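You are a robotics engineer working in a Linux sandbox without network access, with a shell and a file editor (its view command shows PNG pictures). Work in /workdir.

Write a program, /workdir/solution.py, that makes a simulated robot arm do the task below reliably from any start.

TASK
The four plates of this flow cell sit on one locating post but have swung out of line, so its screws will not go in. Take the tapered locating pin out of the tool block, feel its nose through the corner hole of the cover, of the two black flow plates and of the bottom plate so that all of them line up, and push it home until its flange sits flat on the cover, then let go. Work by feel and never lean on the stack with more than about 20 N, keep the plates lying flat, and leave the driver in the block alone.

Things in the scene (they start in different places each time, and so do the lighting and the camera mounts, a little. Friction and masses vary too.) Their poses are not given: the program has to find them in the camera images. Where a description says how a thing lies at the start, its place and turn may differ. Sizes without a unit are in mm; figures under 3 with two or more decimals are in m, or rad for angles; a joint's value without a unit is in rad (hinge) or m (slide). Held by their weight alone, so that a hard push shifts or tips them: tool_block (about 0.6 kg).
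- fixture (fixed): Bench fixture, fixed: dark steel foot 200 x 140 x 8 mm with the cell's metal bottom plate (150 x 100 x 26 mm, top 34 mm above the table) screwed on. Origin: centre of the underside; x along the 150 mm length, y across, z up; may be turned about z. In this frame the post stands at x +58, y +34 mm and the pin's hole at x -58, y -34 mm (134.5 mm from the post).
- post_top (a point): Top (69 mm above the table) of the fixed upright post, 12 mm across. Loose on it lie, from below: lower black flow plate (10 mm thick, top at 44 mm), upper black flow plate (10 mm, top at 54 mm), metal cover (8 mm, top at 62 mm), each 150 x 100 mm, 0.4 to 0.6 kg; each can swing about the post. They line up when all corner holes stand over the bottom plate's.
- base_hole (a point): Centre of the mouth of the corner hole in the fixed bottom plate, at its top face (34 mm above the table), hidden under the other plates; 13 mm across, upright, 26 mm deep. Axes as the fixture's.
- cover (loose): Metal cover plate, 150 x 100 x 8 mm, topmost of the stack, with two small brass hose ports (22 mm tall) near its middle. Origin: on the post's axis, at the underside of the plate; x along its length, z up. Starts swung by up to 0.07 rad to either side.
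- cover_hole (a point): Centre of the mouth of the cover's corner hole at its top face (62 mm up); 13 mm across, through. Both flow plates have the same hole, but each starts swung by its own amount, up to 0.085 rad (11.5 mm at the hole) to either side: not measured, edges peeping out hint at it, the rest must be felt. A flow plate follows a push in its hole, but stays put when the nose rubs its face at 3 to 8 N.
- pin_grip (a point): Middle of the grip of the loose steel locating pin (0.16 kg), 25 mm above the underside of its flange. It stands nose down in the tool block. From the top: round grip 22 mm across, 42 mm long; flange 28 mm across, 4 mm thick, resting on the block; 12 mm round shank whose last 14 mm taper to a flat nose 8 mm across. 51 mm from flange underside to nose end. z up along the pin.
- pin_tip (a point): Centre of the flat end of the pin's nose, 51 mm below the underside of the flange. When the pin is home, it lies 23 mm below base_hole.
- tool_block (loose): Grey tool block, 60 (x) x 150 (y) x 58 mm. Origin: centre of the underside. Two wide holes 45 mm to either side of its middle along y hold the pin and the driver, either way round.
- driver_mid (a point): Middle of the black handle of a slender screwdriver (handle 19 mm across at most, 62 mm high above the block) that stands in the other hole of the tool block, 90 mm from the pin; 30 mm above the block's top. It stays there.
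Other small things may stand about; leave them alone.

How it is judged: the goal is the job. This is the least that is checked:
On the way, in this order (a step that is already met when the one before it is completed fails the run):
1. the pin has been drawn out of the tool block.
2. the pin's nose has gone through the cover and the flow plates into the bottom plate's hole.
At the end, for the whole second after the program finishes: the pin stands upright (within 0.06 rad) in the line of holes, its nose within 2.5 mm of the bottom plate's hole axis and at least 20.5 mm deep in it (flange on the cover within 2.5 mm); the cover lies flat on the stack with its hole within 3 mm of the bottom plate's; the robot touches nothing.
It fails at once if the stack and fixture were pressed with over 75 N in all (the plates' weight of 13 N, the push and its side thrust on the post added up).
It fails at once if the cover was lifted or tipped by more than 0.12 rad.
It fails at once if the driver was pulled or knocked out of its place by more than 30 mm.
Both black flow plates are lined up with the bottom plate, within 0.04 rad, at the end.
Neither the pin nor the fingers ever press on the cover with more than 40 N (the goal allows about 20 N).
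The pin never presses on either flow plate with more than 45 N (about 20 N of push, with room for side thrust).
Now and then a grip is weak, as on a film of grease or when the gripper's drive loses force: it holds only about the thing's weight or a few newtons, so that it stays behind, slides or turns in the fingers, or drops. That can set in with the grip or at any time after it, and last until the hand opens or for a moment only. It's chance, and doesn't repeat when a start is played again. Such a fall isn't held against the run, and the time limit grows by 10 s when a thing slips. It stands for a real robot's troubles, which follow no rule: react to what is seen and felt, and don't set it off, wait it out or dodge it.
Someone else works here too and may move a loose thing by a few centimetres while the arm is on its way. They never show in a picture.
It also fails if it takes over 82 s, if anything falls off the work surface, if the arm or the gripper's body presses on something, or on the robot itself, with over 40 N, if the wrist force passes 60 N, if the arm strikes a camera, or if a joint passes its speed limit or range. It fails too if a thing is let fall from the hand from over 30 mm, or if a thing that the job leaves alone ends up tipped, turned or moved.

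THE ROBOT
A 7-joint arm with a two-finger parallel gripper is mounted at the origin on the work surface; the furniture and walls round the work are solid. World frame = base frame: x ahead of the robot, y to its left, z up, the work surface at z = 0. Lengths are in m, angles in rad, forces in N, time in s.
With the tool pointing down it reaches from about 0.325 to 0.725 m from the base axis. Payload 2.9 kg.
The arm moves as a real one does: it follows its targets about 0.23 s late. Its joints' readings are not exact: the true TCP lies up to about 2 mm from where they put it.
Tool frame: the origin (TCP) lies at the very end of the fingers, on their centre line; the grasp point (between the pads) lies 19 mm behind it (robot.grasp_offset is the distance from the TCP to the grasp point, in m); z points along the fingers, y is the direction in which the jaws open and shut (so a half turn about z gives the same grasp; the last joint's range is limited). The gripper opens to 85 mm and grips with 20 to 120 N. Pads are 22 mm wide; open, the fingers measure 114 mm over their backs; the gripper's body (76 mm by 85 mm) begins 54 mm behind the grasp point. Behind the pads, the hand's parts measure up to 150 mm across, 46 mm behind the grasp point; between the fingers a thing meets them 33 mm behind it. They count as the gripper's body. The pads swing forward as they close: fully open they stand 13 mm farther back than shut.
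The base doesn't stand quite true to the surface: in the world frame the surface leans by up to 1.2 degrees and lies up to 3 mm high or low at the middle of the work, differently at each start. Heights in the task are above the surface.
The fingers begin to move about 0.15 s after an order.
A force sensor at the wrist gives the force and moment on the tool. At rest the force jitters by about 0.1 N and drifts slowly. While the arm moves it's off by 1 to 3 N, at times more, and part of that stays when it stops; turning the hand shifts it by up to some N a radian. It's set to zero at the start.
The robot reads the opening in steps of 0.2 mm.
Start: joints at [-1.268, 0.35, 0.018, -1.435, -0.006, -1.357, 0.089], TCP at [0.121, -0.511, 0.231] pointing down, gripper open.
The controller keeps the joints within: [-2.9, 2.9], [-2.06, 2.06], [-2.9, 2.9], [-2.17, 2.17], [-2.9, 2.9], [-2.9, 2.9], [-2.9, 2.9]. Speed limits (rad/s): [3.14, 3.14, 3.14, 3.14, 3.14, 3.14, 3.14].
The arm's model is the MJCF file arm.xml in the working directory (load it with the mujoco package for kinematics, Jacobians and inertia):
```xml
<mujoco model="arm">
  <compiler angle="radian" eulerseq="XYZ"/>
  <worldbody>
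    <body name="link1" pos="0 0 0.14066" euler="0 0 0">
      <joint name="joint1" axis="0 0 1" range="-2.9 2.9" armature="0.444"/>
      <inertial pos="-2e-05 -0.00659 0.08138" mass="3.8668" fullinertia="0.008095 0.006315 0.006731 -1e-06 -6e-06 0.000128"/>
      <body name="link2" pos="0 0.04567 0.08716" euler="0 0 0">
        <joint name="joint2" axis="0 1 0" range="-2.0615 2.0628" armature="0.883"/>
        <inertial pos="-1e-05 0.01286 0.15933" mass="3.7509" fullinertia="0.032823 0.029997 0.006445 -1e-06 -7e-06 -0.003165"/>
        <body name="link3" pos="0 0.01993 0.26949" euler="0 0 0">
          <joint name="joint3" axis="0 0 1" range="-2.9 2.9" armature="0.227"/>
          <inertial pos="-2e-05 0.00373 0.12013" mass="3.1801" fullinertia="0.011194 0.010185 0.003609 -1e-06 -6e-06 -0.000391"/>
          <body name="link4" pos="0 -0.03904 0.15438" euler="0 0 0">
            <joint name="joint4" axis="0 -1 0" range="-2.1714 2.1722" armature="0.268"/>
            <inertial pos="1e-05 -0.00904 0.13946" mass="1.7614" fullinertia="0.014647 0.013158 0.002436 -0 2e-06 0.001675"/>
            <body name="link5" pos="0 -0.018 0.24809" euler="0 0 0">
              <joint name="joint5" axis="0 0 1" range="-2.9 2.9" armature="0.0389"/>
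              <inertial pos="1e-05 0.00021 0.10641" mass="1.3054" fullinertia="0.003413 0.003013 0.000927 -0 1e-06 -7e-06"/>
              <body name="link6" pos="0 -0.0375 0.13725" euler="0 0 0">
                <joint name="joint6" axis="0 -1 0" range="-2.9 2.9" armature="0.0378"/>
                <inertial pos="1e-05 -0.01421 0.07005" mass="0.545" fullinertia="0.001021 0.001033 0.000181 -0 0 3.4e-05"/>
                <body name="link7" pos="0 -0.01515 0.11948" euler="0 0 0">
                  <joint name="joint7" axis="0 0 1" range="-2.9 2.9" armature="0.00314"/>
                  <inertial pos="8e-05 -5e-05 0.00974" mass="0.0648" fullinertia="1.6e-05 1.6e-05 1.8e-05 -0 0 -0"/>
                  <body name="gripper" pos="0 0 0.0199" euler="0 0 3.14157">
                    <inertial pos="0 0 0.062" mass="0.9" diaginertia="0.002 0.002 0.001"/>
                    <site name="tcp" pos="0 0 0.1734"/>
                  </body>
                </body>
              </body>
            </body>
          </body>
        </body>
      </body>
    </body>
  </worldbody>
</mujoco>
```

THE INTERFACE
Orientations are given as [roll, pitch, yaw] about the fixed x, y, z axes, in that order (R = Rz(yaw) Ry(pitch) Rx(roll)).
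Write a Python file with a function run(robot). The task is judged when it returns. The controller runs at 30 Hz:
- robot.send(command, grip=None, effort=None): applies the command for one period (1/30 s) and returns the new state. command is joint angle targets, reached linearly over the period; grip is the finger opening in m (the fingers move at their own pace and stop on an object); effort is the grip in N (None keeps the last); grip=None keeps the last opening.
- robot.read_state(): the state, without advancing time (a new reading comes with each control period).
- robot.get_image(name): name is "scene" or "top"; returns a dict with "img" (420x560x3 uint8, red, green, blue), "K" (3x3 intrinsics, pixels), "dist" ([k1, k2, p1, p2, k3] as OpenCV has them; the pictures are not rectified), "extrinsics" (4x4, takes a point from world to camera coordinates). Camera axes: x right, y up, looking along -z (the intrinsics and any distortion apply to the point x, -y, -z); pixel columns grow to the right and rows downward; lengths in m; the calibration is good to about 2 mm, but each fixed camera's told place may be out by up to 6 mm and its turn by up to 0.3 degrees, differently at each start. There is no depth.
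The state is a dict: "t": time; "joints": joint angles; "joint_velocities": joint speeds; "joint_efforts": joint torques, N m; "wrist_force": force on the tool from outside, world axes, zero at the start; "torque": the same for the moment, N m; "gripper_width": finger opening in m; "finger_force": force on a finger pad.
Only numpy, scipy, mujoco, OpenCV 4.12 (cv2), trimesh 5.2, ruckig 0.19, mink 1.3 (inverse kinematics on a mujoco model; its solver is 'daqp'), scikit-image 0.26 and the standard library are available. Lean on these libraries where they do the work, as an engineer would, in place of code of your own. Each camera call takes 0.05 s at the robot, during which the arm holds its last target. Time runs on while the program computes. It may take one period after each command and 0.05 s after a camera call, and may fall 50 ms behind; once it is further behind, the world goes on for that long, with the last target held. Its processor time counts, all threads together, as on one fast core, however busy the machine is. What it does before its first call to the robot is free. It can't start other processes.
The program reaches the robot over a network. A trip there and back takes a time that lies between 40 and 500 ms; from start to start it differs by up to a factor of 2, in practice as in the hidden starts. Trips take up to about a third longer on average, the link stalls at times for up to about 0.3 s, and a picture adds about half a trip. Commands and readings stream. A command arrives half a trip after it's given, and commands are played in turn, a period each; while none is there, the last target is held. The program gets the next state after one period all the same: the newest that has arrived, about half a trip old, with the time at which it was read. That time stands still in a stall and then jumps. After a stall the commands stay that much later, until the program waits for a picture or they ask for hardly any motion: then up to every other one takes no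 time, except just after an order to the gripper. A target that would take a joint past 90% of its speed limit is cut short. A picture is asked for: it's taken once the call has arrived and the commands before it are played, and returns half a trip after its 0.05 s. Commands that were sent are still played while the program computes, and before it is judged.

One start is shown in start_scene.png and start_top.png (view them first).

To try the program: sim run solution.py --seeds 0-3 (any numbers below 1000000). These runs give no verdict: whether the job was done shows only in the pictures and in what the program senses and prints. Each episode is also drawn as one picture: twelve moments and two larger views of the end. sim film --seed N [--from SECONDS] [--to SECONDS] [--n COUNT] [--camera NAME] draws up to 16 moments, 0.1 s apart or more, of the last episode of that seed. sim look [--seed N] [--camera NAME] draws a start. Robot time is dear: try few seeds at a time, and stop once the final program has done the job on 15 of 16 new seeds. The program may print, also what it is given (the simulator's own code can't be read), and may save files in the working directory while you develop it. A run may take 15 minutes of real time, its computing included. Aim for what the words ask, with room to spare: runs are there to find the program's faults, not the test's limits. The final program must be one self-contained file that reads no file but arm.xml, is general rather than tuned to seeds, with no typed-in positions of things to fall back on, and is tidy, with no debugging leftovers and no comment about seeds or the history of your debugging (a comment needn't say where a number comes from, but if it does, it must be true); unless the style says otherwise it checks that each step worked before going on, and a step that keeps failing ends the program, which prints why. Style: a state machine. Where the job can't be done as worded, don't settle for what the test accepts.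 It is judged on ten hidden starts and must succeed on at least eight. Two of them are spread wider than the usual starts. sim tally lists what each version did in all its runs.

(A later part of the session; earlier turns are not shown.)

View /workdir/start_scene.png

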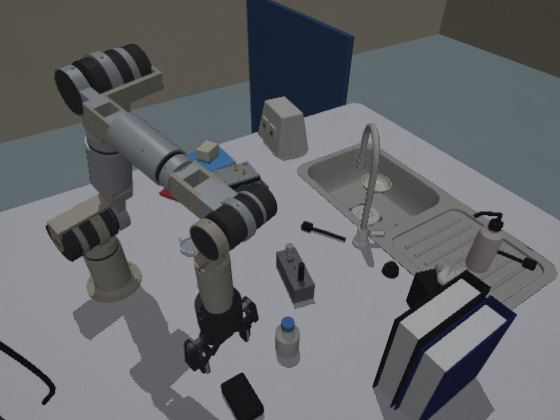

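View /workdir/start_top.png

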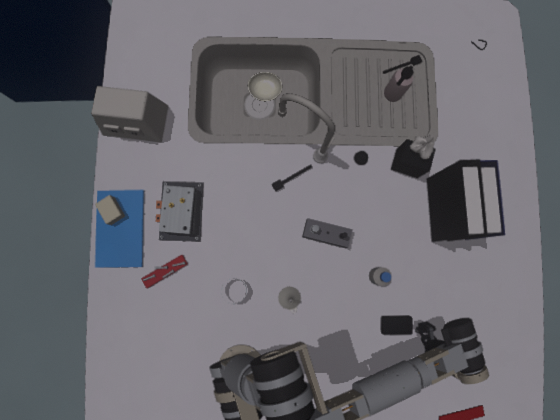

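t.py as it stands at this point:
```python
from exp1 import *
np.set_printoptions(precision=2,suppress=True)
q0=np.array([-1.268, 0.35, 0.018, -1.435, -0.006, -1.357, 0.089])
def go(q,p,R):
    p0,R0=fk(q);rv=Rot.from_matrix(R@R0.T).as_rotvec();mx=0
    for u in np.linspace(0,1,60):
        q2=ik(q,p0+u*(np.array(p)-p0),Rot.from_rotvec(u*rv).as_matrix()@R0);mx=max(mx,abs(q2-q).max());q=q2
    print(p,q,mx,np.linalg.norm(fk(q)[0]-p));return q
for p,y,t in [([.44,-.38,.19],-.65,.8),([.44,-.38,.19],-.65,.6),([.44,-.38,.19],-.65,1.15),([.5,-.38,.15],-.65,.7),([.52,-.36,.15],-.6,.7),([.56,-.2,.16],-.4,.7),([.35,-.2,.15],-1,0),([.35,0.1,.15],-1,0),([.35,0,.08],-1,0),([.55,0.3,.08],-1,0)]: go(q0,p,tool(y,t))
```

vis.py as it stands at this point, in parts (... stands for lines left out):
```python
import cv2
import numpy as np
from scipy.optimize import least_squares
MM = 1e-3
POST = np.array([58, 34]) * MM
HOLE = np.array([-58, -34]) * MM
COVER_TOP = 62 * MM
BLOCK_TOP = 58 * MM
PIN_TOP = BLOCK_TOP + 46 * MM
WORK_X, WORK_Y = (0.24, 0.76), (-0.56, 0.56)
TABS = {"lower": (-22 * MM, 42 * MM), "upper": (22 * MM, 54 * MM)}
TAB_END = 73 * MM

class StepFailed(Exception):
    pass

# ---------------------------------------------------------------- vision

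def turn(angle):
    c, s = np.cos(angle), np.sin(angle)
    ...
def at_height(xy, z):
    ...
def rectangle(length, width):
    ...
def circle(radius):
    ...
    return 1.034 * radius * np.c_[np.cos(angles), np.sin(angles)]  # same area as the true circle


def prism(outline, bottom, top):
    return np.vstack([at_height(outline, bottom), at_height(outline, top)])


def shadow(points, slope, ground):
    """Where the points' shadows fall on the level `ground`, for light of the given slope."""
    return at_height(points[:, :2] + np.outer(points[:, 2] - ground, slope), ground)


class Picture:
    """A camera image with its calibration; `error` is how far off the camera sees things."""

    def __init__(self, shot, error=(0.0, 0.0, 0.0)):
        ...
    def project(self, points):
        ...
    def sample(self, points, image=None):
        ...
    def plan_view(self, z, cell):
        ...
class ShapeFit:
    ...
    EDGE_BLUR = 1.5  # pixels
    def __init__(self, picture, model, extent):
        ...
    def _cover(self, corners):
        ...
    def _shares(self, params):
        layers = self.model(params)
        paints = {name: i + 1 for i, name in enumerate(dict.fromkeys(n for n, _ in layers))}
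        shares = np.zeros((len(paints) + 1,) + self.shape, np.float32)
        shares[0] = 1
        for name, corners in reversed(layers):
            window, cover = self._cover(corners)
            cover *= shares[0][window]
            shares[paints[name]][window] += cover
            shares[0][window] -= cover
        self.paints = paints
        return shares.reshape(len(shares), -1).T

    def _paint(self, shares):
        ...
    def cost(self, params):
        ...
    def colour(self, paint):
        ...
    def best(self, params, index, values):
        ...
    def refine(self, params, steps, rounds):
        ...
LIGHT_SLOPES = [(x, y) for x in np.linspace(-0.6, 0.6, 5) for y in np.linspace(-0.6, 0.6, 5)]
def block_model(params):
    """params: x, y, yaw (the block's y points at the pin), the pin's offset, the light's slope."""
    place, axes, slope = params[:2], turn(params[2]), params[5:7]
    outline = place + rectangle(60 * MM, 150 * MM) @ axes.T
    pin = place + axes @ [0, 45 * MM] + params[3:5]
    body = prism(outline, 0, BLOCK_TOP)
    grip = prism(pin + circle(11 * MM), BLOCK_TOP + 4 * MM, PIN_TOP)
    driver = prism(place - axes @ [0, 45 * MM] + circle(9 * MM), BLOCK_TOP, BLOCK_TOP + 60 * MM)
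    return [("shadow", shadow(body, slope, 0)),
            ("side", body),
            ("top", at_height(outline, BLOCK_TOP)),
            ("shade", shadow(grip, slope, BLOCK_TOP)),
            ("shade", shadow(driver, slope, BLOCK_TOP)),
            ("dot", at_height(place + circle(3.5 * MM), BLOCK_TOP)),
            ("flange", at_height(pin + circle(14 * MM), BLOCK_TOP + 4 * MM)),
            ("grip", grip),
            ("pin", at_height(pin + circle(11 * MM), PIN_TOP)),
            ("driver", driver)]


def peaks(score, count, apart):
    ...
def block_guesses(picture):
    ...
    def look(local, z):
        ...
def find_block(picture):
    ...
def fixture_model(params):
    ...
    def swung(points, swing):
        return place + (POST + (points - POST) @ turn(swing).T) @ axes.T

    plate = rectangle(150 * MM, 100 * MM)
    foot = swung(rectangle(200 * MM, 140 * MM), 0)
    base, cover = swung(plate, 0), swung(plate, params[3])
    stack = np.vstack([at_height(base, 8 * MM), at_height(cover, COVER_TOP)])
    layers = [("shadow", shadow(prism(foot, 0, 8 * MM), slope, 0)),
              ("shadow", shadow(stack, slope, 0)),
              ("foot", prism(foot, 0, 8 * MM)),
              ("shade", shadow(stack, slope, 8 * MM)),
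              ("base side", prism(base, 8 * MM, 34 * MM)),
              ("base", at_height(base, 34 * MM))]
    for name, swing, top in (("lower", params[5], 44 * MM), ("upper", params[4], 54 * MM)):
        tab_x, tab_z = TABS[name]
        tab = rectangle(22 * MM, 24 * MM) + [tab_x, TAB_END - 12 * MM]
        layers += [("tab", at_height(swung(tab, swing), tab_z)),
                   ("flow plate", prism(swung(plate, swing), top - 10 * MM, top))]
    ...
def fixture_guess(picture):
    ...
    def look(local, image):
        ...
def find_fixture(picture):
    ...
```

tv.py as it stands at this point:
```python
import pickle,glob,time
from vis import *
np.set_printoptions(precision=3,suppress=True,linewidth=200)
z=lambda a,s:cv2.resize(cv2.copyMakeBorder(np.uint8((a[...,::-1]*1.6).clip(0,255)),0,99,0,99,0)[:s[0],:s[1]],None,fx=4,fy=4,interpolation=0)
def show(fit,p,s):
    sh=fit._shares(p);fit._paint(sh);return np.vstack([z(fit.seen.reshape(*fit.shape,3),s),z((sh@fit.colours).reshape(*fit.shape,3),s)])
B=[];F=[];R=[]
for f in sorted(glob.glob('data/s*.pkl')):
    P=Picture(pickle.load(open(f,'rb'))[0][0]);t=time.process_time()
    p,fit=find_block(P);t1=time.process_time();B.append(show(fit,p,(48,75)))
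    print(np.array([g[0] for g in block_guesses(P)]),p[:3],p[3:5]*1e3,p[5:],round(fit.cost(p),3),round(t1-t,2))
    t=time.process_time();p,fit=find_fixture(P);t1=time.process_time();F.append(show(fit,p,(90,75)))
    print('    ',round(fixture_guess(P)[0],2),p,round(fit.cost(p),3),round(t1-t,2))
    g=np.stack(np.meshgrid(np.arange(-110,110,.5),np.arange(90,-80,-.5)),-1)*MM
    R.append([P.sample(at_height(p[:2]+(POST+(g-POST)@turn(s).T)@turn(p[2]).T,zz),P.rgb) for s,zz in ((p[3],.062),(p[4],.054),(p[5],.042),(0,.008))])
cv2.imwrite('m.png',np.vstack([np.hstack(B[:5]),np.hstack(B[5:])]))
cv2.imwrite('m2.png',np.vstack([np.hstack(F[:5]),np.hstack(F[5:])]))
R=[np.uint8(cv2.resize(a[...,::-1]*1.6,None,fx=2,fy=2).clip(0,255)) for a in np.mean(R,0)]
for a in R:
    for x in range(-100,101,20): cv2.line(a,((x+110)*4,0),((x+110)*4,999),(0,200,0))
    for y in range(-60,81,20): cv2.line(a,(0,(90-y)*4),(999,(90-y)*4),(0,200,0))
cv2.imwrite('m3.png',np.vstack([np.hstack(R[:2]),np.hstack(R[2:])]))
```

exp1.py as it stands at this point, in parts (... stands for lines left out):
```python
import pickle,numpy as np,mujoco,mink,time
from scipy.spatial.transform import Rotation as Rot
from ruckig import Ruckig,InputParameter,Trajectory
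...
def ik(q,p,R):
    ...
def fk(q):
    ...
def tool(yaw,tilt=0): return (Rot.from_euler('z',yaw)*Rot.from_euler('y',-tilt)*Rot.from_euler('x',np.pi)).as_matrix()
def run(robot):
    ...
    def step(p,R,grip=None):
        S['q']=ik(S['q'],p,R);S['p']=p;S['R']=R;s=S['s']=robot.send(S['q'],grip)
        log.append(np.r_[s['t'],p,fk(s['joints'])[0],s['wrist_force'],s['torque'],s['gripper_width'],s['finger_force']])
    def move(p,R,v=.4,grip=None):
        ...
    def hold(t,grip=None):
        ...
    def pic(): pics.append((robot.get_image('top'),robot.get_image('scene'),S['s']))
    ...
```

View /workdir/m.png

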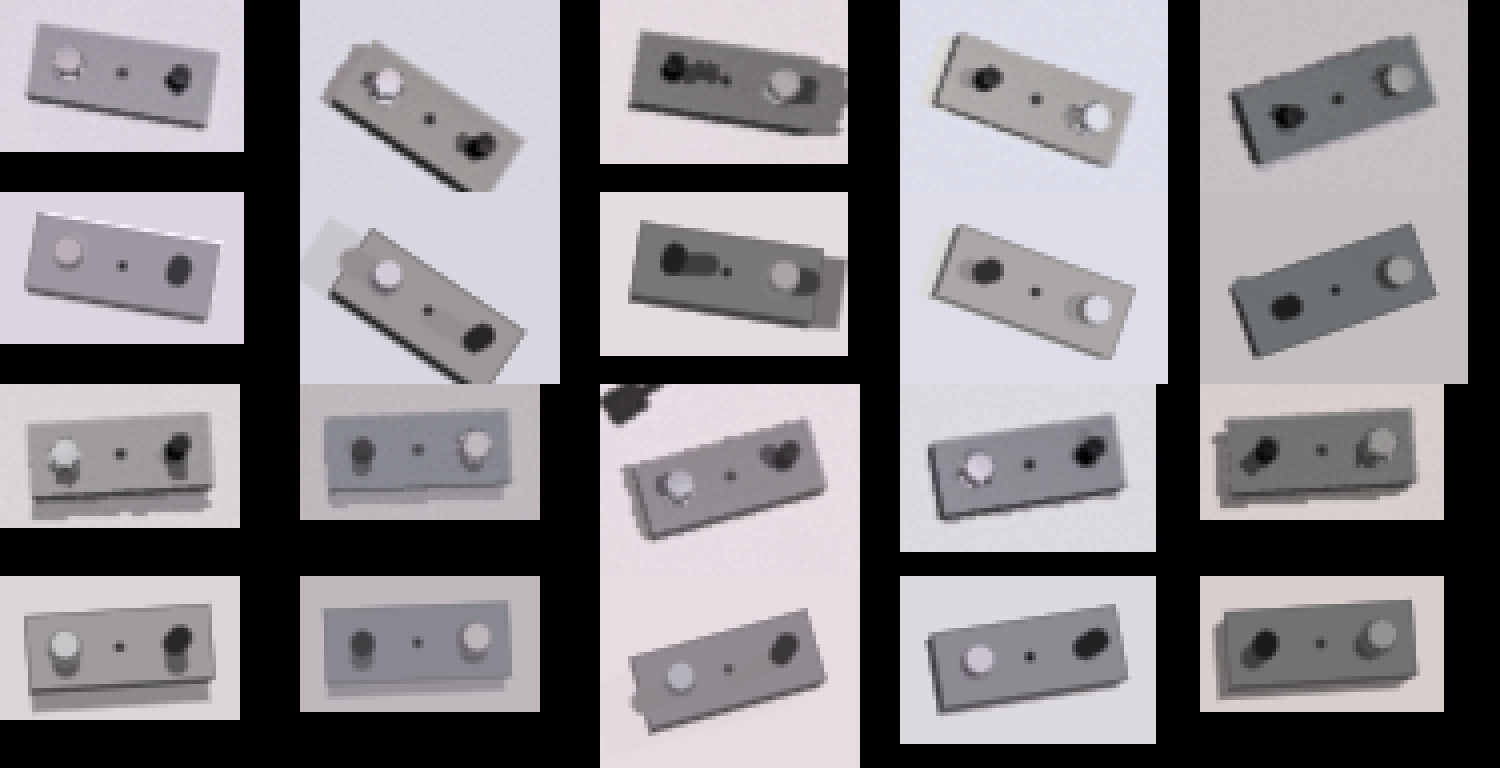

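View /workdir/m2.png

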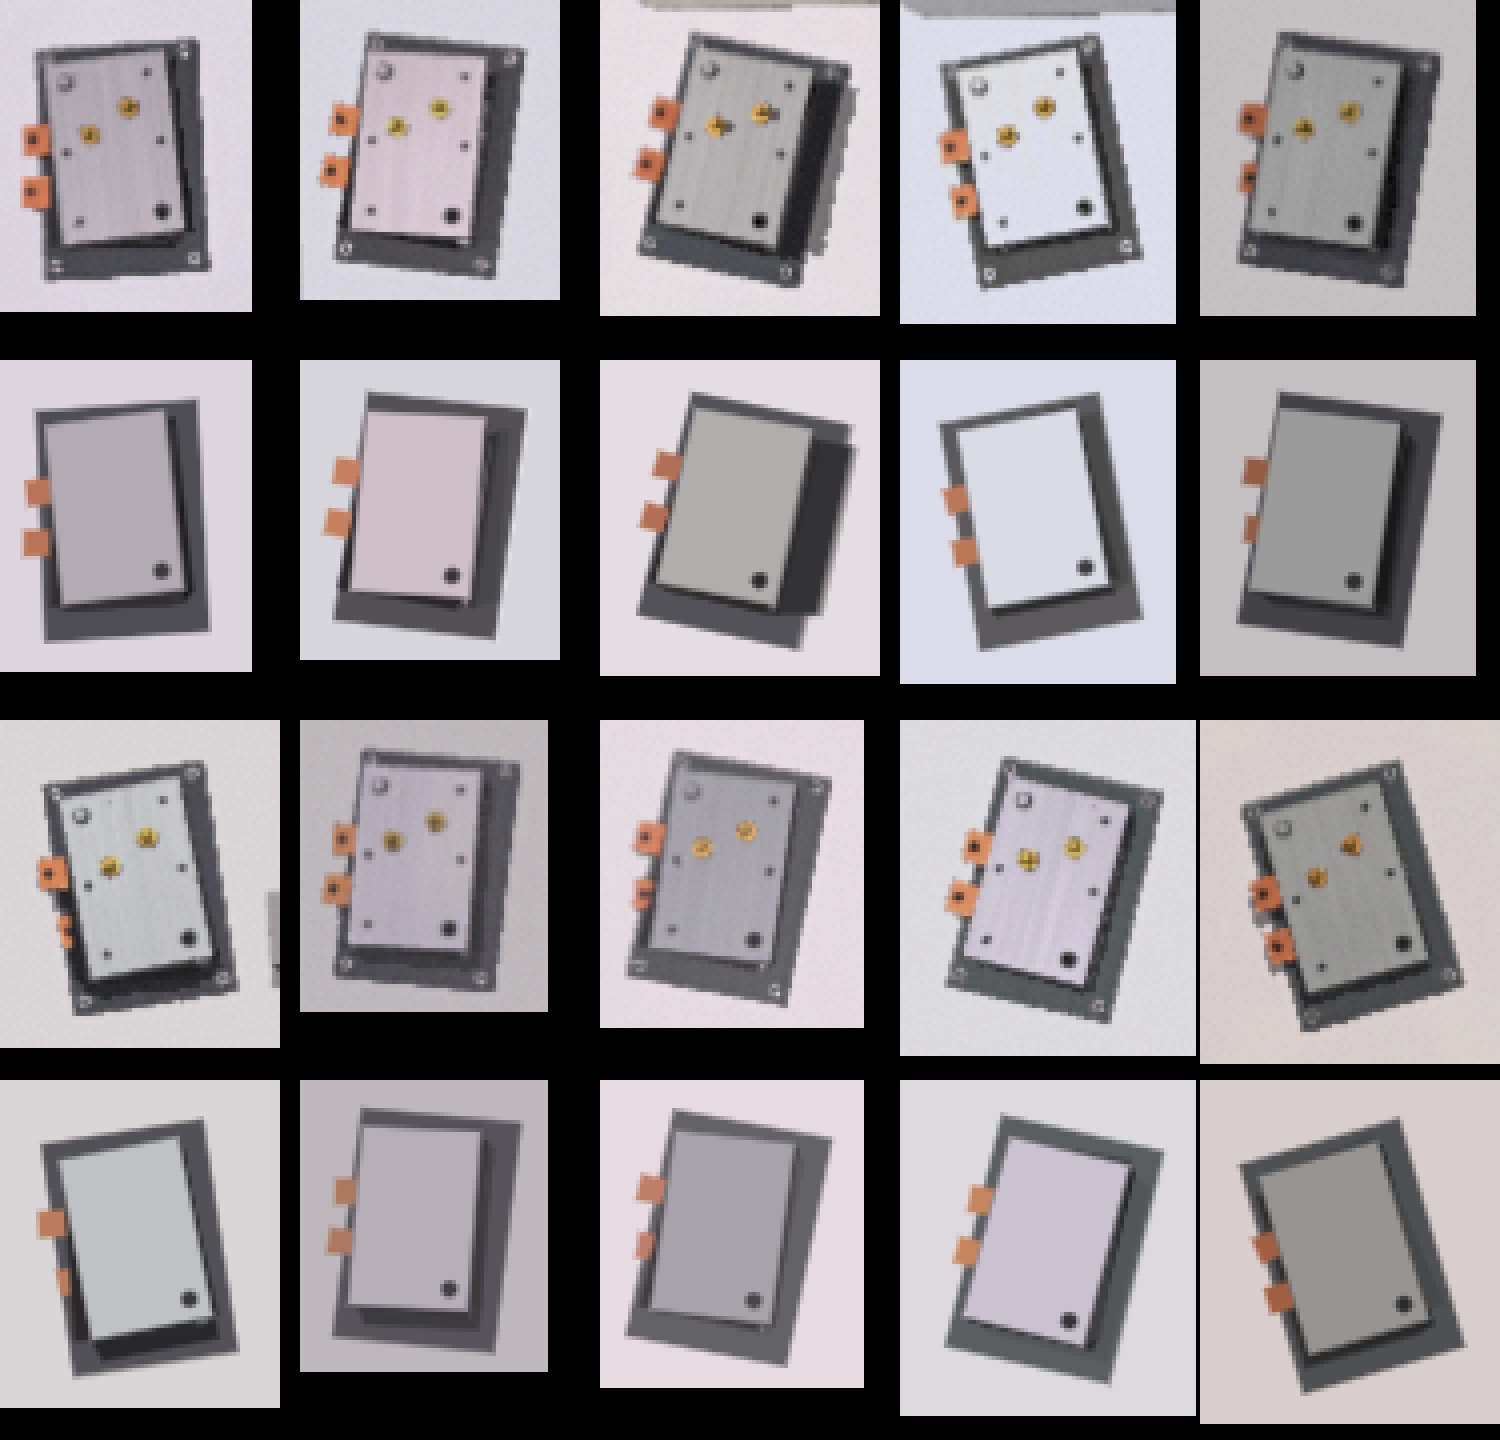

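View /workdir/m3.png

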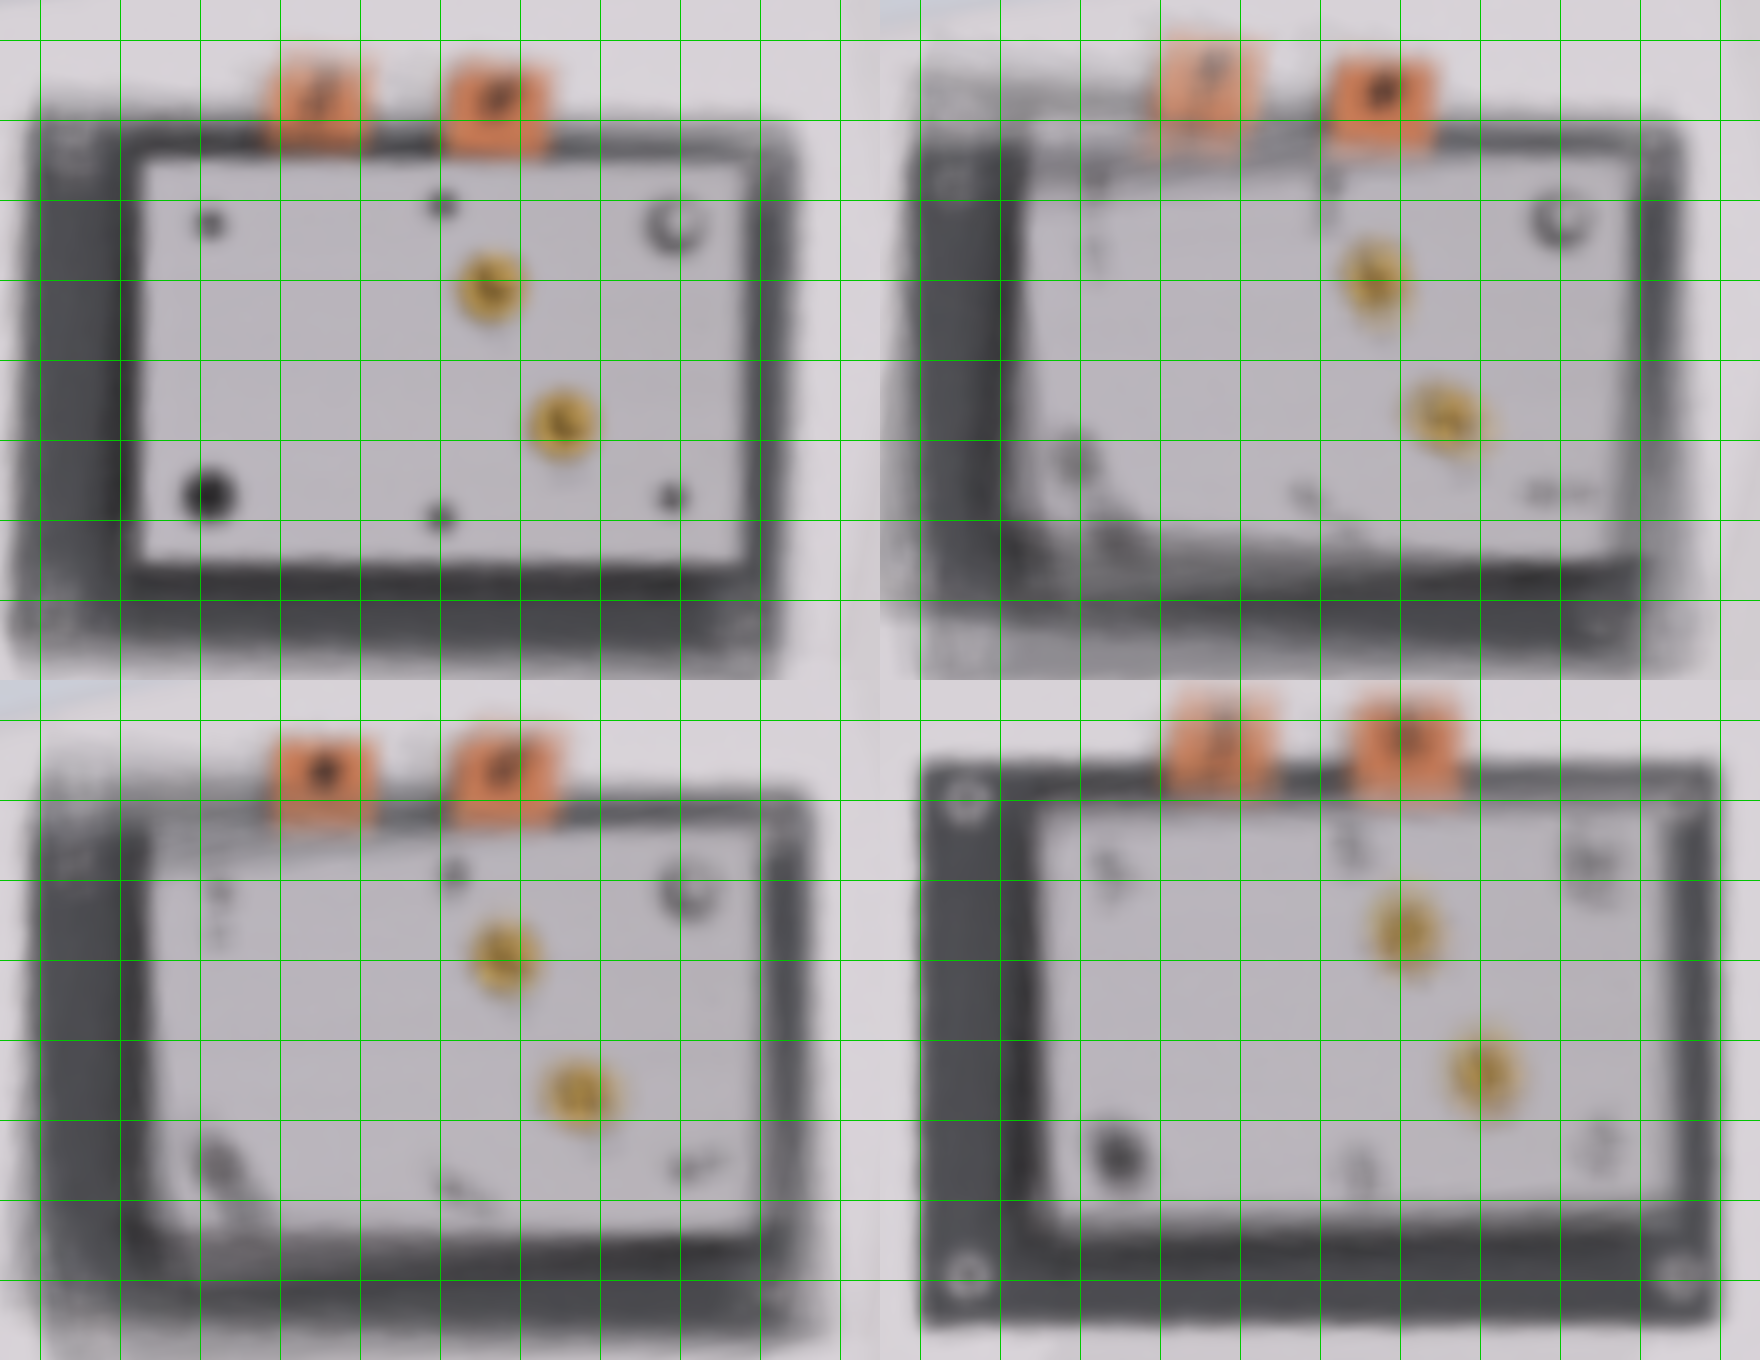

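```bash
cd /workdir; python - <<'E'
s=open('vis.py').read()
s=s.replace("""            cover *= shares[0][window]
""","""            cover = np.maximum(cover + shares[0][window] - 1, 0)
""")
s=s.replace('''def shadow(points, slope, ground):
    """Where the points' shadows fall on the level `ground`, for light of the given slope."""
    return at_height(points[:, :2] + np.outer(points[:, 2] - ground, slope), ground)
''','''def shadow(points, slope, ground, face=None):
    """The points' shadow on the level `ground`, kept to the outline `face` if one is given."""
    spots = points[:, :2] + np.outer(points[:, 2] - ground, slope)
    if face is not None:
        hull = cv2.convexHull(np.float32(spots / MM))
        area, common = cv2.intersectConvexConvex(hull, np.float32(face / MM))
        spots = common[:, 0] * MM if area > 0 else spots
    return at_height(spots, ground)
''')
s=s.replace("shadow(grip, slope, BLOCK_TOP)","shadow(grip, slope, BLOCK_TOP, outline)").replace("shadow(driver, slope, BLOCK_TOP)","shadow(driver, slope, BLOCK_TOP, outline)").replace("shadow(stack, slope, 8 * MM)","shadow(stack, slope, 8 * MM, foot)")
s=s.replace('''TABS = {"lower": (-22 * MM, 42 * MM), "upper": (22 * MM, 54 * MM)}
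TAB_END = 73 * MM''','''TABS = {"lower": (-30 * MM, 41 * MM), "upper": (15 * MM, 51 * MM)}
TAB = [26*MM, 76*MM, 67*MM]''')
s=s.replace('''        tab = rectangle(22 * MM, 24 * MM) + [tab_x, TAB_END - 12 * MM]
        layers += [("tab", at_height(swung(tab, swing), tab_z)),
''','''        tab = rectangle(TAB[0], 28 * MM) + [tab_x, TAB[1] - 14 * MM]
        eye = circle(3.3 * MM) + [tab_x, TAB[2]]
        layers += [("tab", at_height(swung(tab, swing), tab_z)),
                   ("tab eye", at_height(swung(eye, swing), tab_z)),
''')
open('vis.py','w').write(s)
E
cat > tt.py <<'E'
import pickle,glob,vis
from vis import *
np.set_printoptions(precision=3,suppress=True,linewidth=200)
Ps=[Picture(pickle.load(open(f,'rb'))[0][0]) for f in sorted(glob.glob('data/s*.pkl'))]
base=vis.fixture_model
for hyp in ([-30,15],[15,-30]):
    g=np.array(hyp+[26,76,67.])*MM
    def setg(g): vis.TABS.update(lower=(g[0],.041),upper=(g[1],.051));vis.TAB[:]=g[2:]
    def model(p): setg(p[8:]);return base(p[:8])
    for it in range(3):
        G=[];C=[];Q=[]
        for P in Ps:
            setg(g);p,fit=find_fixture(P);C.append(fit.cost(p));Q.append(p[3:6]);fit.model=model
            G.append(fit.refine(np.r_[p,g],[MM,MM,.01,.01,.015,.015,.025,.025]+[MM]*5,4)[8:])
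        g=np.median(G,0);print(hyp,g*1e3,np.std(G,0)*1e3,np.mean(C),np.array(C))
    print(np.array(Q).T)
E
OMP_NUM_THREADS=1 python tt.py;  OMP_NUM_THREADS=1 python tv.py
```

View /workdir/m.png

```text
[-30, 15] [-29.603  14.465  26.044  74.219  66.612] [0.5   0.756 0.346 1.146 1.048] 0.30516304820775986 [0.329 0.307 0.298 0.417 0.292 0.352 0.27  0.189 0.306 0.293]
[-30, 15] [-29.701  14.235  26.151  74.003  66.386] [0.27  0.326 0.334 0.528 0.314] 0.29836280941963195 [0.324 0.297 0.289 0.4   0.292 0.348 0.265 0.181 0.294 0.293]
[-30, 15] [-29.708  14.23   26.171  73.999  66.379] [0.253 0.314 0.337 0.464 0.313] 0.29798503369092944 [0.323 0.298 0.289 0.399 0.292 0.347 0.265 0.18  0.294 0.294]
[[ 0.057  0.054  0.022 -0.008  0.006  0.041  0.043  0.069 -0.018  0.005]
 [ 0.009 -0.04  -0.049 -0.038 -0.04  -0.074  0.065 -0.023 -0.003  0.025]
 [-0.049 -0.072 -0.07  -0.018  0.056  0.075 -0.026  0.066 -0.05  -0.011]]
[15, -30] [ 14.927 -29.672  25.965  75.348  67.641] [1.043 0.591 0.33  1.155 0.974] 0.3130034103989601 [0.327 0.309 0.297 0.422 0.309 0.391 0.271 0.209 0.302 0.294]
[15, -30] [ 14.926 -29.505  25.962  75.318  67.65 ] [1.023 0.59  0.326 1.107 0.945] 0.31184770315885546 [0.325 0.306 0.295 0.421 0.308 0.395 0.268 0.206 0.298 0.295]
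[15, -30] [ 14.933 -29.497  25.966  75.302  67.648] [1.024 0.58  0.323 1.103 0.959] 0.31191778779029844 [0.326 0.306 0.295 0.422 0.308 0.396 0.268 0.206 0.297 0.295]
[[ 0.057  0.055  0.022 -0.003  0.008  0.042  0.045  0.071 -0.018  0.005]
 [-0.01  -0.031 -0.03   0.019  0.104  0.098  0.022  0.105 -0.019  0.026]
 [-0.01  -0.071 -0.076 -0.053 -0.067 -0.083  0.033 -0.044 -0.018  0.003]]
[1.076 0.679 0.674] [ 0.491 -0.13   6.1  ] [-1.055 -0.575] [0.324 0.293] 0.106 0.42
     0.75 [ 0.553  0.133  0.053  0.057  0.043 -0.042  0.242  0.272] 0.329 0.53
[1.068 0.716 0.69 ] [ 0.461 -0.255  5.664] [-0.34  -1.377] [0.093 0.163] 0.134 0.31
     0.74 [ 0.525  0.224 -0.136  0.055 -0.024 -0.068  0.041 -0.194] 0.307 0.47
[1.026 0.679 0.661] [ 0.49  -0.22   2.955] [-0.741 -0.145] [-0.03  -0.514] 0.115 0.3
     0.75 [ 0.622  0.087 -0.248  0.022 -0.022 -0.065 -0.04  -0.539] 0.298 0.61
[1.067 0.783 0.666] [ 0.362 -0.276  2.763] [ 0.766 -0.109] [0.028 0.182] 0.118 0.3
     0.75 [ 0.621  0.059  0.168 -0.003 -0.004  0.006  0.18  -0.107] 0.417 0.54
[1.068 0.715 0.707] [ 0.394 -0.291  3.454] [-0.342 -0.419] [0.067 0.072] 0.121 0.35
     0.74 [ 0.59   0.22  -0.162  0.011 -0.003  0.074  0.07  -0.097] 0.292 0.57
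[0.938 0.704 0.662] [ 0.457 -0.15   0.075] [0.932 0.138] [-0.276 -0.026] 0.134 0.3
     0.72 [ 0.491  0.035  0.163  0.042 -0.068  0.085 -0.281 -0.072] 0.352 0.55
[1.076 0.703 0.644] [ 0.416 -0.173  3.209] [ 0.497 -0.214] [-0.204  0.02 ] 0.081 0.35
     0.74 [ 0.558  0.216 -0.076  0.044  0.09  -0.018 -0.224 -0.003] 0.27 0.53
[1.064 0.669 0.666] [ 0.531 -0.193  0.241] [ 0.239 -2.131] [0.08  0.302] 0.235 0.3
     0.74 [ 0.55   0.13  -0.217  0.069 -0.017  0.076 -0.118  0.132] 0.189 0.56
[1.059 0.667 0.657] [ 0.496 -0.272  0.123] [0.353 0.158] [-0.047 -0.089] 0.13 0.3
     0.75 [ 0.538  0.043 -0.258 -0.017  0.033 -0.04  -0.057  0.051] 0.306 0.68
[1.067 0.72  0.678] [ 0.467 -0.174  3.187] [1.085 0.017] [-0.148  0.173] 0.126 0.37
     0.75 [ 0.532  0.067  0.265  0.004  0.046  0.    -0.164  0.215] 0.293 0.56
```

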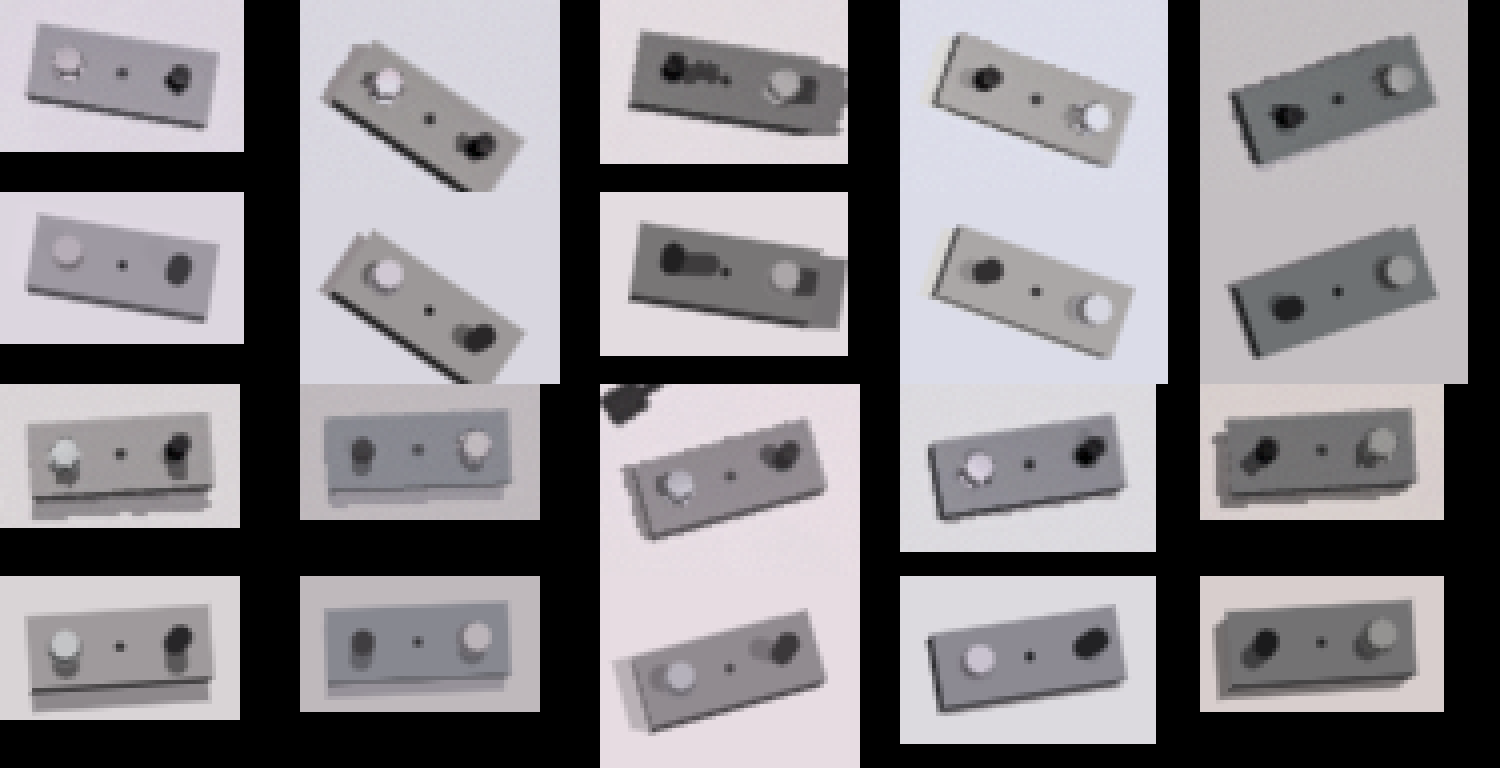

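```bash
cd /workdir; python -c "
import pickle,numpy as np,cv2,glob
z=lambda a:cv2.resize(a[130:320,200:350,::-1],None,fx=2.5,fy=2.5,interpolation=1)
r=[];r2=[]
for f in sorted(glob.glob('data/s*.pkl')):
  P=pickle.load(open(f,'rb'));r.append(z(P[0][1]['img']));r2.append(z(P[1][1]['img']))
cv2.imwrite('m2.png',np.vstack([np.hstack(r[:5]),np.hstack(r[5:]),np.hstack(r2[:5])]))
"
```

View /workdir/m2.png

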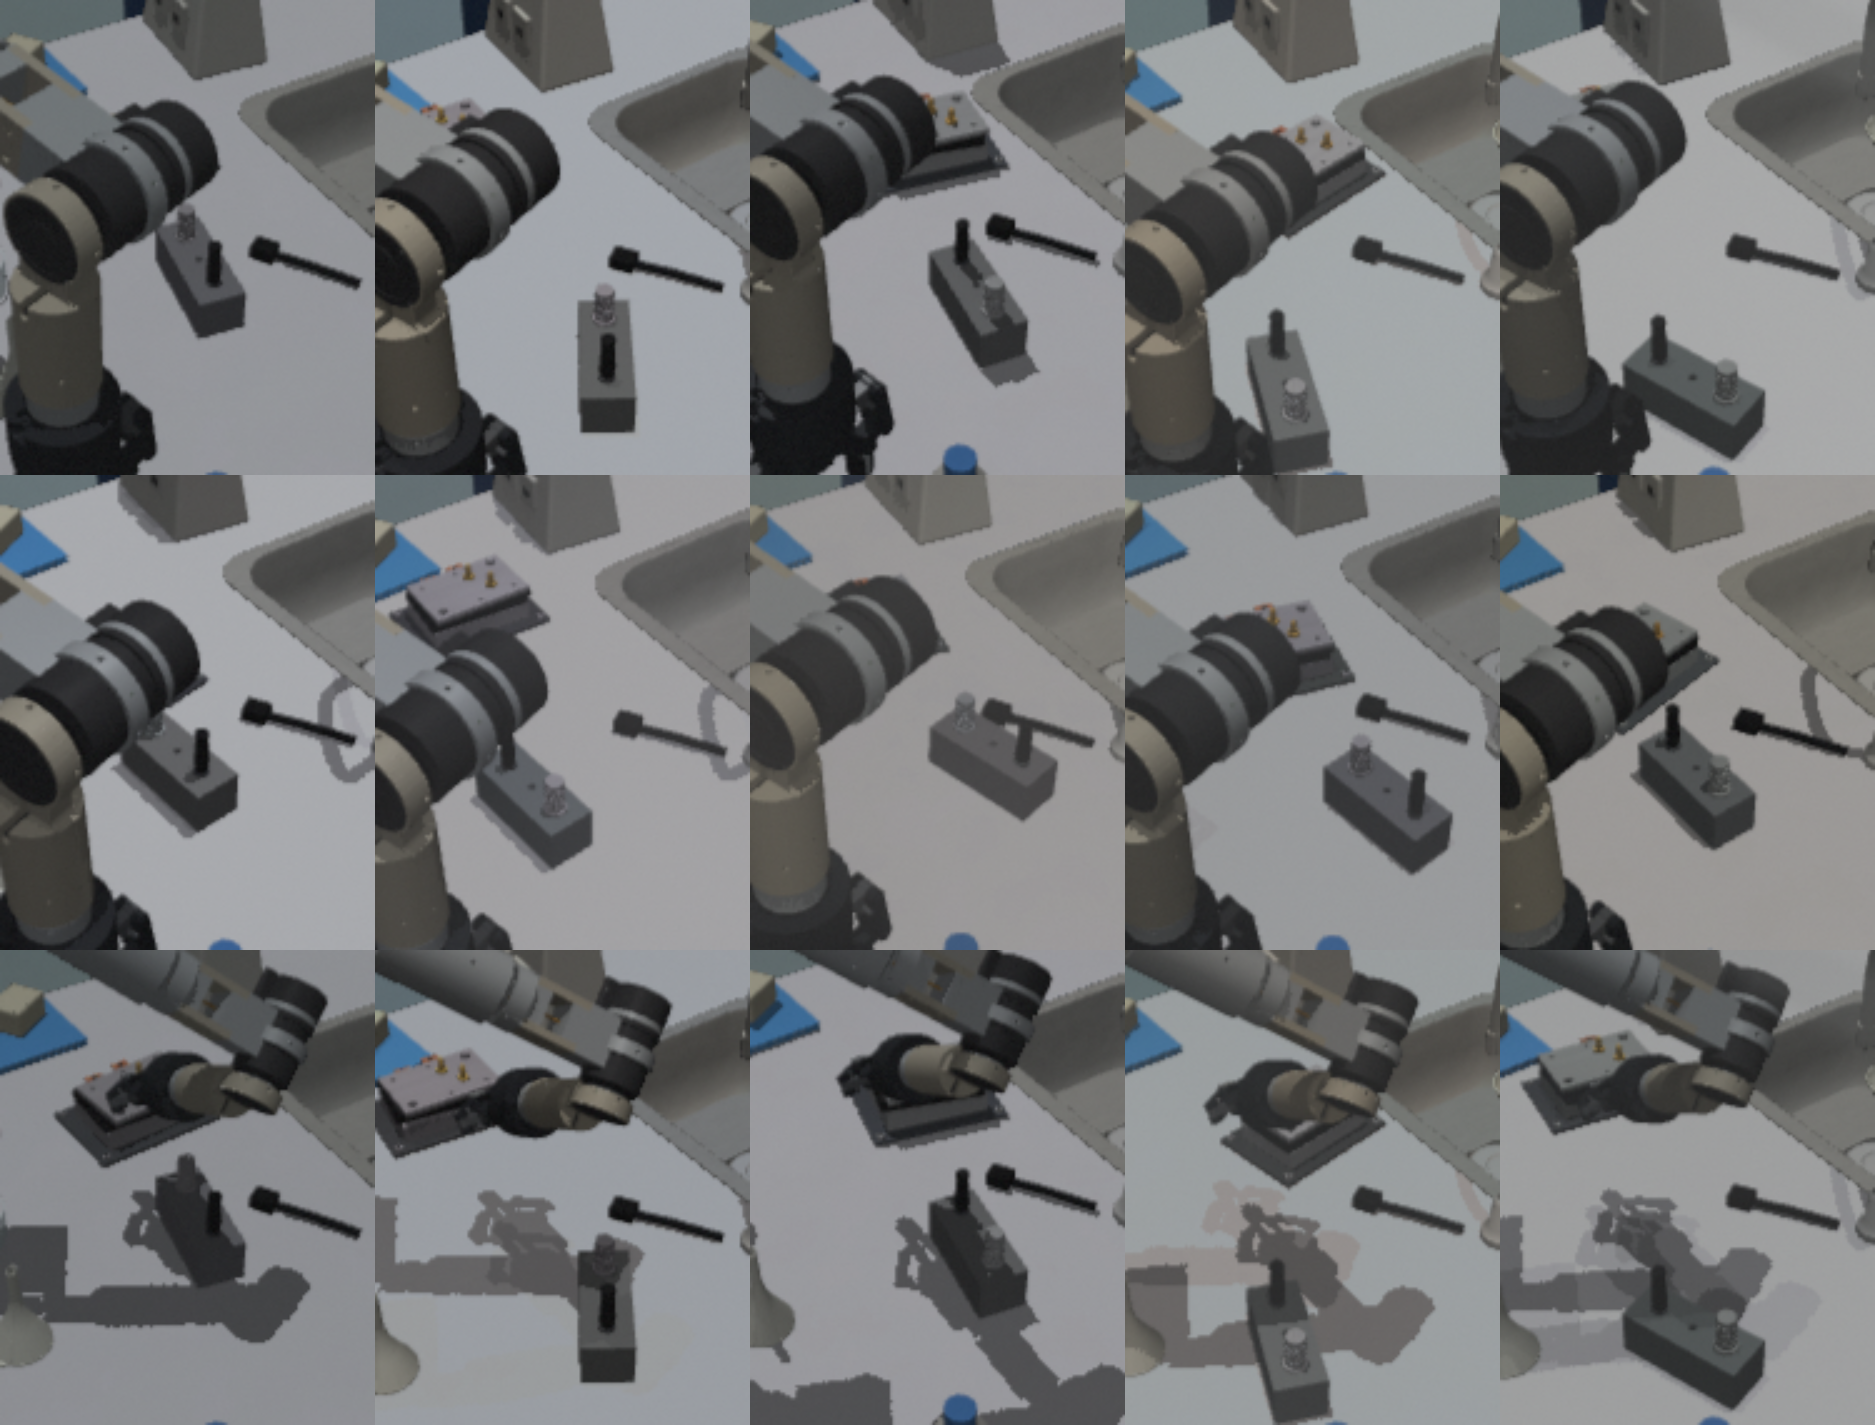

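```bash
cd /workdir; python - <<'E'
s=open('vis.py').read()
s=s.replace('''TABS = {"lower": (-30 * MM, 41 * MM), "upper": (15 * MM, 51 * MM)}
TAB = [26*MM, 76*MM, 67*MM]''','''TABS = {"lower": (-29.7 * MM, 41 * MM), "upper": (14.2 * MM, 51 * MM)}''')
s=s.replace("rectangle(TAB[0], 28 * MM) + [tab_x, TAB[1] - 14 * MM]","rectangle(26 * MM, 28 * MM) + [tab_x, 60 * MM]").replace("TAB[2]","66.4 * MM")
s+='''

def hand_outline():
    """Points and outward normals along the shut hand's outline, in the tool's y-z plane."""
    points, normals = [], []
    for start, end in np.array(HAND_EDGES) * MM:
        length = np.linalg.norm(end - start)
        along = (end - start) / length
        for share in np.linspace(0, 1, int(length / (2 * MM)) + 1):
            for side in ([1, 1], [-1, 1]):
                points.append((start + share * (end - start)) * side)
                normals.append(np.array([along[1], -along[0]]) * side)
    return np.array(points), np.array(normals)


def camera_error(picture, tcp, axes):
    """How far, level, the camera sees the shut hand from where the joints put it."""
    points, normals = hand_outline()

    def profiles(shift, reach):
        flat = points[:, None] + shift + normals[:, None] * reach[:, None]
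        return picture.sample(tcp + flat @ axes[:, 1:].T)

    def contrast(shift):
        inner, outer = np.log(profiles(shift, np.array([-3, 3]) * MM) + 10).T
        return np.clip(outer - inner, 0, 0.4).mean()

    span = np.arange(-18, 19, 2) * MM
    shift = max((np.array([y, z]) for y in span for z in span), key=contrast)
    reach = np.arange(-4, 4.1, 0.25) * MM
    for _ in range(3):
        values = profiles(shift, reach)
        dark, light = values[:, :8].min(axis=1), values[:, -1]
        edge = reach[-1] - 0.25 * MM * (values[:, 4:] > ((dark + light) / 2)[:, None]).sum(axis=1)
        clear = light > 1.35 * dark + 4
        if clear.mean() < 0.4:
            raise StepFailed("the hand cannot be made out in the top picture")
        gaps = (edge[clear] + 0.125 * MM) / MM
        step = least_squares(lambda d: normals[clear] @ d - gaps, [0, 0], loss="cauchy", f_scale=0.6)
        shift = shift + step.x * MM
    error = axes[:, 1:] @ shift
    ray = tcp - picture.eye
    return error - ray * error[2] / ray[2]


def block_shift(before, after, block):
    """How many pixels the block's edges have moved between two pictures from one camera."""
    def edges(picture):
        light = cv2.GaussianBlur(np.log(picture.grey + 10), (0, 0), 0.7)
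        slope = np.dstack([cv2.Sobel(light, cv2.CV_32F, *d) for d in ((1, 0), (0, 1))])
        return slope / (np.linalg.norm(slope, axis=2, keepdims=True) + 0.4)

    mask = np.zeros(before.grey.shape, np.uint8)
    for paint, corners in block_model(block):
        if paint in ("side", "driver"):
            cv2.fillConvexPoly(mask, cv2.convexHull(np.int32(before.project(corners))), 1)
    mask = cv2.dilate(mask, np.ones((7, 7), np.uint8))
    u, v, width, height = cv2.boundingRect(mask)
    reach = 20
    pattern = (edges(before) * mask[..., None])[v:v + height, u:u + width]
    padded = cv2.copyMakeBorder(edges(after), *[reach] * 4, cv2.BORDER_CONSTANT)
    match = cv2.matchTemplate(padded[v:v + height + 2 * reach, u:u + width + 2 * reach], pattern,
                              cv2.TM_CCORR) / (pattern ** 2).sum()
    return np.hypot(*(np.array(cv2.minMaxLoc(match)[3]) - reach)), match[reach, reach], match.max()
'''
s=s.replace("class StepFailed",'''HAND_EDGES = [((37.8, -162), (37.7, -124)), ((60.6, -91), (61.6, -80)), ((59, -73.4), (32, -38.6)),
              ((27, -35.7), (19, -35.9)), ((13, -26), (12.7, -6))]

class StepFailed''')
open('vis.py','w').write(s)
E
cat > th.py <<'E'
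import pickle,glob,time
from vis import *
from exp1 import fk
np.set_printoptions(precision=2,suppress=True,linewidth=200)
for f in sorted(glob.glob('data/s*.pkl')):
    P=pickle.load(open(f,'rb'));p,R=fk(P[1][2]['joints']);t=time.process_time()
    e=camera_error(Picture(P[1][0]),p,R);t=time.process_time()-t
    b=find_block(Picture(P[0][0],e))[0]
    print(e*1e3,R[:,1:].T@e*1e3,camera_error(Picture(P[1][0],e),p,R)*1e3,round(t,3),block_shift(Picture(P[0][1]),Picture(P[1][1]),b))
E
python th.py
```

```text
[ 1.26 -5.66  0.  ] [-1.26 -4.83] [ 0.01 -0.08  0.  ] 0.094 (np.float64(1.0), np.float32(0.5982387), np.float32(0.5987014))
[-0.14 -1.37  0.  ] [ 0.14 -1.2 ] [-0.04 -0.04  0.  ] 0.076 (np.float64(0.0), np.float32(0.92313087), np.float32(0.92313087))
[5.29 0.32 0.  ] [-5.26  0.54] [ 0.02 -0.01  0.  ] 0.094 (np.float64(0.0), np.float32(0.7881052), np.float32(0.7881052))
[ 0.11 -3.4   0.  ] [-0.11 -2.9 ] [ 0.01 -0.01  0.  ] 0.077 (np.float64(0.0), np.float32(0.7117356), np.float32(0.7117356))
[ 0.91 -0.23  0.  ] [-0.91 -0.16] [ 0.03 -0.05  0.  ] 0.077 (np.float64(0.0), np.float32(0.7961345), np.float32(0.7961345))
[7.82 1.22 0.  ] [-7.78  1.42] [-0.    0.03  0.  ] 0.109 (np.float64(0.0), np.float32(0.75860107), np.float32(0.75860107))
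[ 0.84 -2.69  0.  ] [-0.84 -2.3 ] [0.01 0.01 0.  ] 0.086 (np.float64(0.0), np.float32(0.67792755), np.float32(0.67792755))
[0.78 0.69 0.  ] [-0.78  0.63] [-0.01 -0.01  0.  ] 0.08 (np.float64(0.0), np.float32(0.8669497), np.float32(0.8669497))
[-4.42  0.85  0.  ] [4.41 0.56] [-0.01  0.02  0.  ] 0.083 (np.float64(0.0), np.float32(0.90294254), np.float32(0.90294254))
[-3.04  6.3   0.  ] [3.06 5.29] [-0.02  0.03  0.  ] 0.084 (np.float64(0.0), np.float32(0.81525904), np.float32(0.81525904))
```

```bash
cd /workdir; cat > exp5.py <<'E'
import sys,pickle
E
cat vis.py >> exp5.py; python - <<'E'
s=open('exp1.py').read()
a=s.index("    pic()\n")
s=s[:a].replace("s['gripper_width'],s['finger_force']]","S['q'],s['joints'],s['joint_efforts'],s['gripper_width'],s['finger_force']]").replace("robot.send(S['q'],grip)","robot.send(S['q'],grip,80)")+"""    pic()
    c=Picture(pics[0][0]).eye
    p=np.array([.46,0,.18]);ray=(p-c)/np.linalg.norm(p-c)
    y=np.cross(ray,[0,1,0]);y/=np.linalg.norm(y);z=Rot.from_rotvec(y*.95).apply(ray)
    move(p,np.c_[np.cross(-y,z),-y,z],grip=0);hold(.8);pic()
    e=camera_error(Picture(pics[1][0]),*fk(S['s']['joints']))
    top=Picture(pics[0][0],e);b=find_block(top)[0];f=find_fixture(top)[0];print(e,b,f)
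    pin=b[:2]+turn(b[2])@[0,.045]
    hole=lambda sw:f[:2]+turn(f[2])@(POST+turn(sw)@(HOLE-POST))
    R=tool(f[2]+np.arctan2(34,58))
    def touch(floor,v=.004):
        f0=S['s']['wrist_force'].copy()
        while S['p'][2]>floor:
            step(S['p']-[0,0,v/30],S['R'])
            if S['s']['wrist_force'][2]-f0[2]>2.5:break
        z=fk(S['s']['joints'])[0];print('touch',S['s']['t'],z*1e3);return z[2]
    move([*pin,.16],R,grip=.044);move([*pin,.125],R);hold(.5);pic()
    move([*pin,.066],R,v=.04);hold(.5);z=touch(.04)
    move([*pin,z+.0075],R);hold(.8);hold(1,grip=0);print(S['s'])
    move([*pin,z+.03],R,v=.02);hold(1)
    for d in (.004,-.004):move(S['p']+[0,0,d],R,v=.01);hold(1)
    move([*pin,z+.1],R,v=.1);hold(.5);pic()
    h=hole(f[3]);off=turn(f[2])@[.012,0]
    move([*h+off,z+.1],R);move([*h+off,.062+.0565+.012],R,v=.1);hold(.7);pic()
    zc=touch(.062+.0565-.012);hold(.3);pic()
    move([*h+off,zc+.007],R);hold(.5);move([*h,zc+.002],R);hold(1)
    z1=touch(zc-.012);hold(.4);pic()
    if z1<zc-.005:
        move([*h,z1+.006],R);hold(.5);move([*h,z1+.003],R);hold(.7)
        move([*hole(f[4]),z1+.003],R,v=.01);hold(1.5);z1=touch(zc-.022);hold(.5)
    if z1<zc-.015:
        move([*S['p'][:2],z1+.006],R);hold(.5);move([*S['p'][:2],z1+.004],R);hold(.7)
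        move([*hole(f[5]),z1+.004],R,v=.01);hold(1.5);z1=touch(zc-.032);hold(.5)
    pickle.dump((np.array(log),pics),open('data/e5.pkl','wb'))
"""
open('exp5.py','a').write(s)
E
cat > t.py <<'E'
from exp1 import *
np.set_printoptions(precision=2,suppress=True)
for y in (-.3,.3):
  for p in ([.46,-.3,.06],[.33,-.2,.06],[.45,0,.07],[.55,.2,.07]):
    q=np.array([-0.5,0.56,0,-1.61,0.89,-1.59,0.75]);p0,R0=fk(q);R=tool(y+.53);rv=Rot.from_matrix(R@R0.T).as_rotvec();mx=0
    for u in np.linspace(0,1,60):
        q2=ik(q,p0+u*(np.array(p)-p0),Rot.from_rotvec(u*rv).as_matrix()@R0);mx=max(mx,abs(q2-q).max());q=q2
    print(p,q,mx,np.linalg.norm(rv),R[:,1])
E
python t.py
```

```text
[0.46, -0.3, 0.06] [-0.5   0.56  0.   -1.59 -0.   -0.98 -0.73] 0.028904769775558448 1.9721944046599185 [ 0.23 -0.97  0.  ]
[0.33, -0.2, 0.06] [-0.43  0.25 -0.   -2.08 -0.   -0.81 -0.66] 0.030131636350001156 1.9721944046599185 [ 0.23 -0.97  0.  ]
[0.45, 0, 0.07] [ 0.1   0.36 -0.   -1.89  0.   -0.89 -0.13] 0.024841734820750916 1.9721944046599185 [ 0.23 -0.97  0.  ]
[0.55, 0.2, 0.07] [ 0.42  0.62 -0.   -1.46  0.   -1.06  0.19] 0.020788267748628828 1.9721944046599185 [ 0.23 -0.97  0.  ]
[0.46, -0.3, 0.06] [-0.5   0.56  0.   -1.59  0.   -0.98 -1.33] 0.04452396091405375 2.4708785331147207 [ 0.74 -0.67  0.  ]
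[0.33, -0.2, 0.06] [-0.43  0.25  0.   -2.08 -0.   -0.81 -1.26] 0.04445279327052787 2.4708785331147207 [ 0.74 -0.67  0.  ]
[0.45, 0, 0.07] [ 0.1   0.36 -0.   -1.89  0.   -0.89 -0.73] 0.03130408267562679 2.4708785331147207 [ 0.74 -0.67  0.  ]
[0.55, 0.2, 0.07] [ 0.42  0.62 -0.   -1.46  0.   -1.06 -0.41] 0.02382985641988067 2.4708785331147207 [ 0.74 -0.67  0.  ]
```

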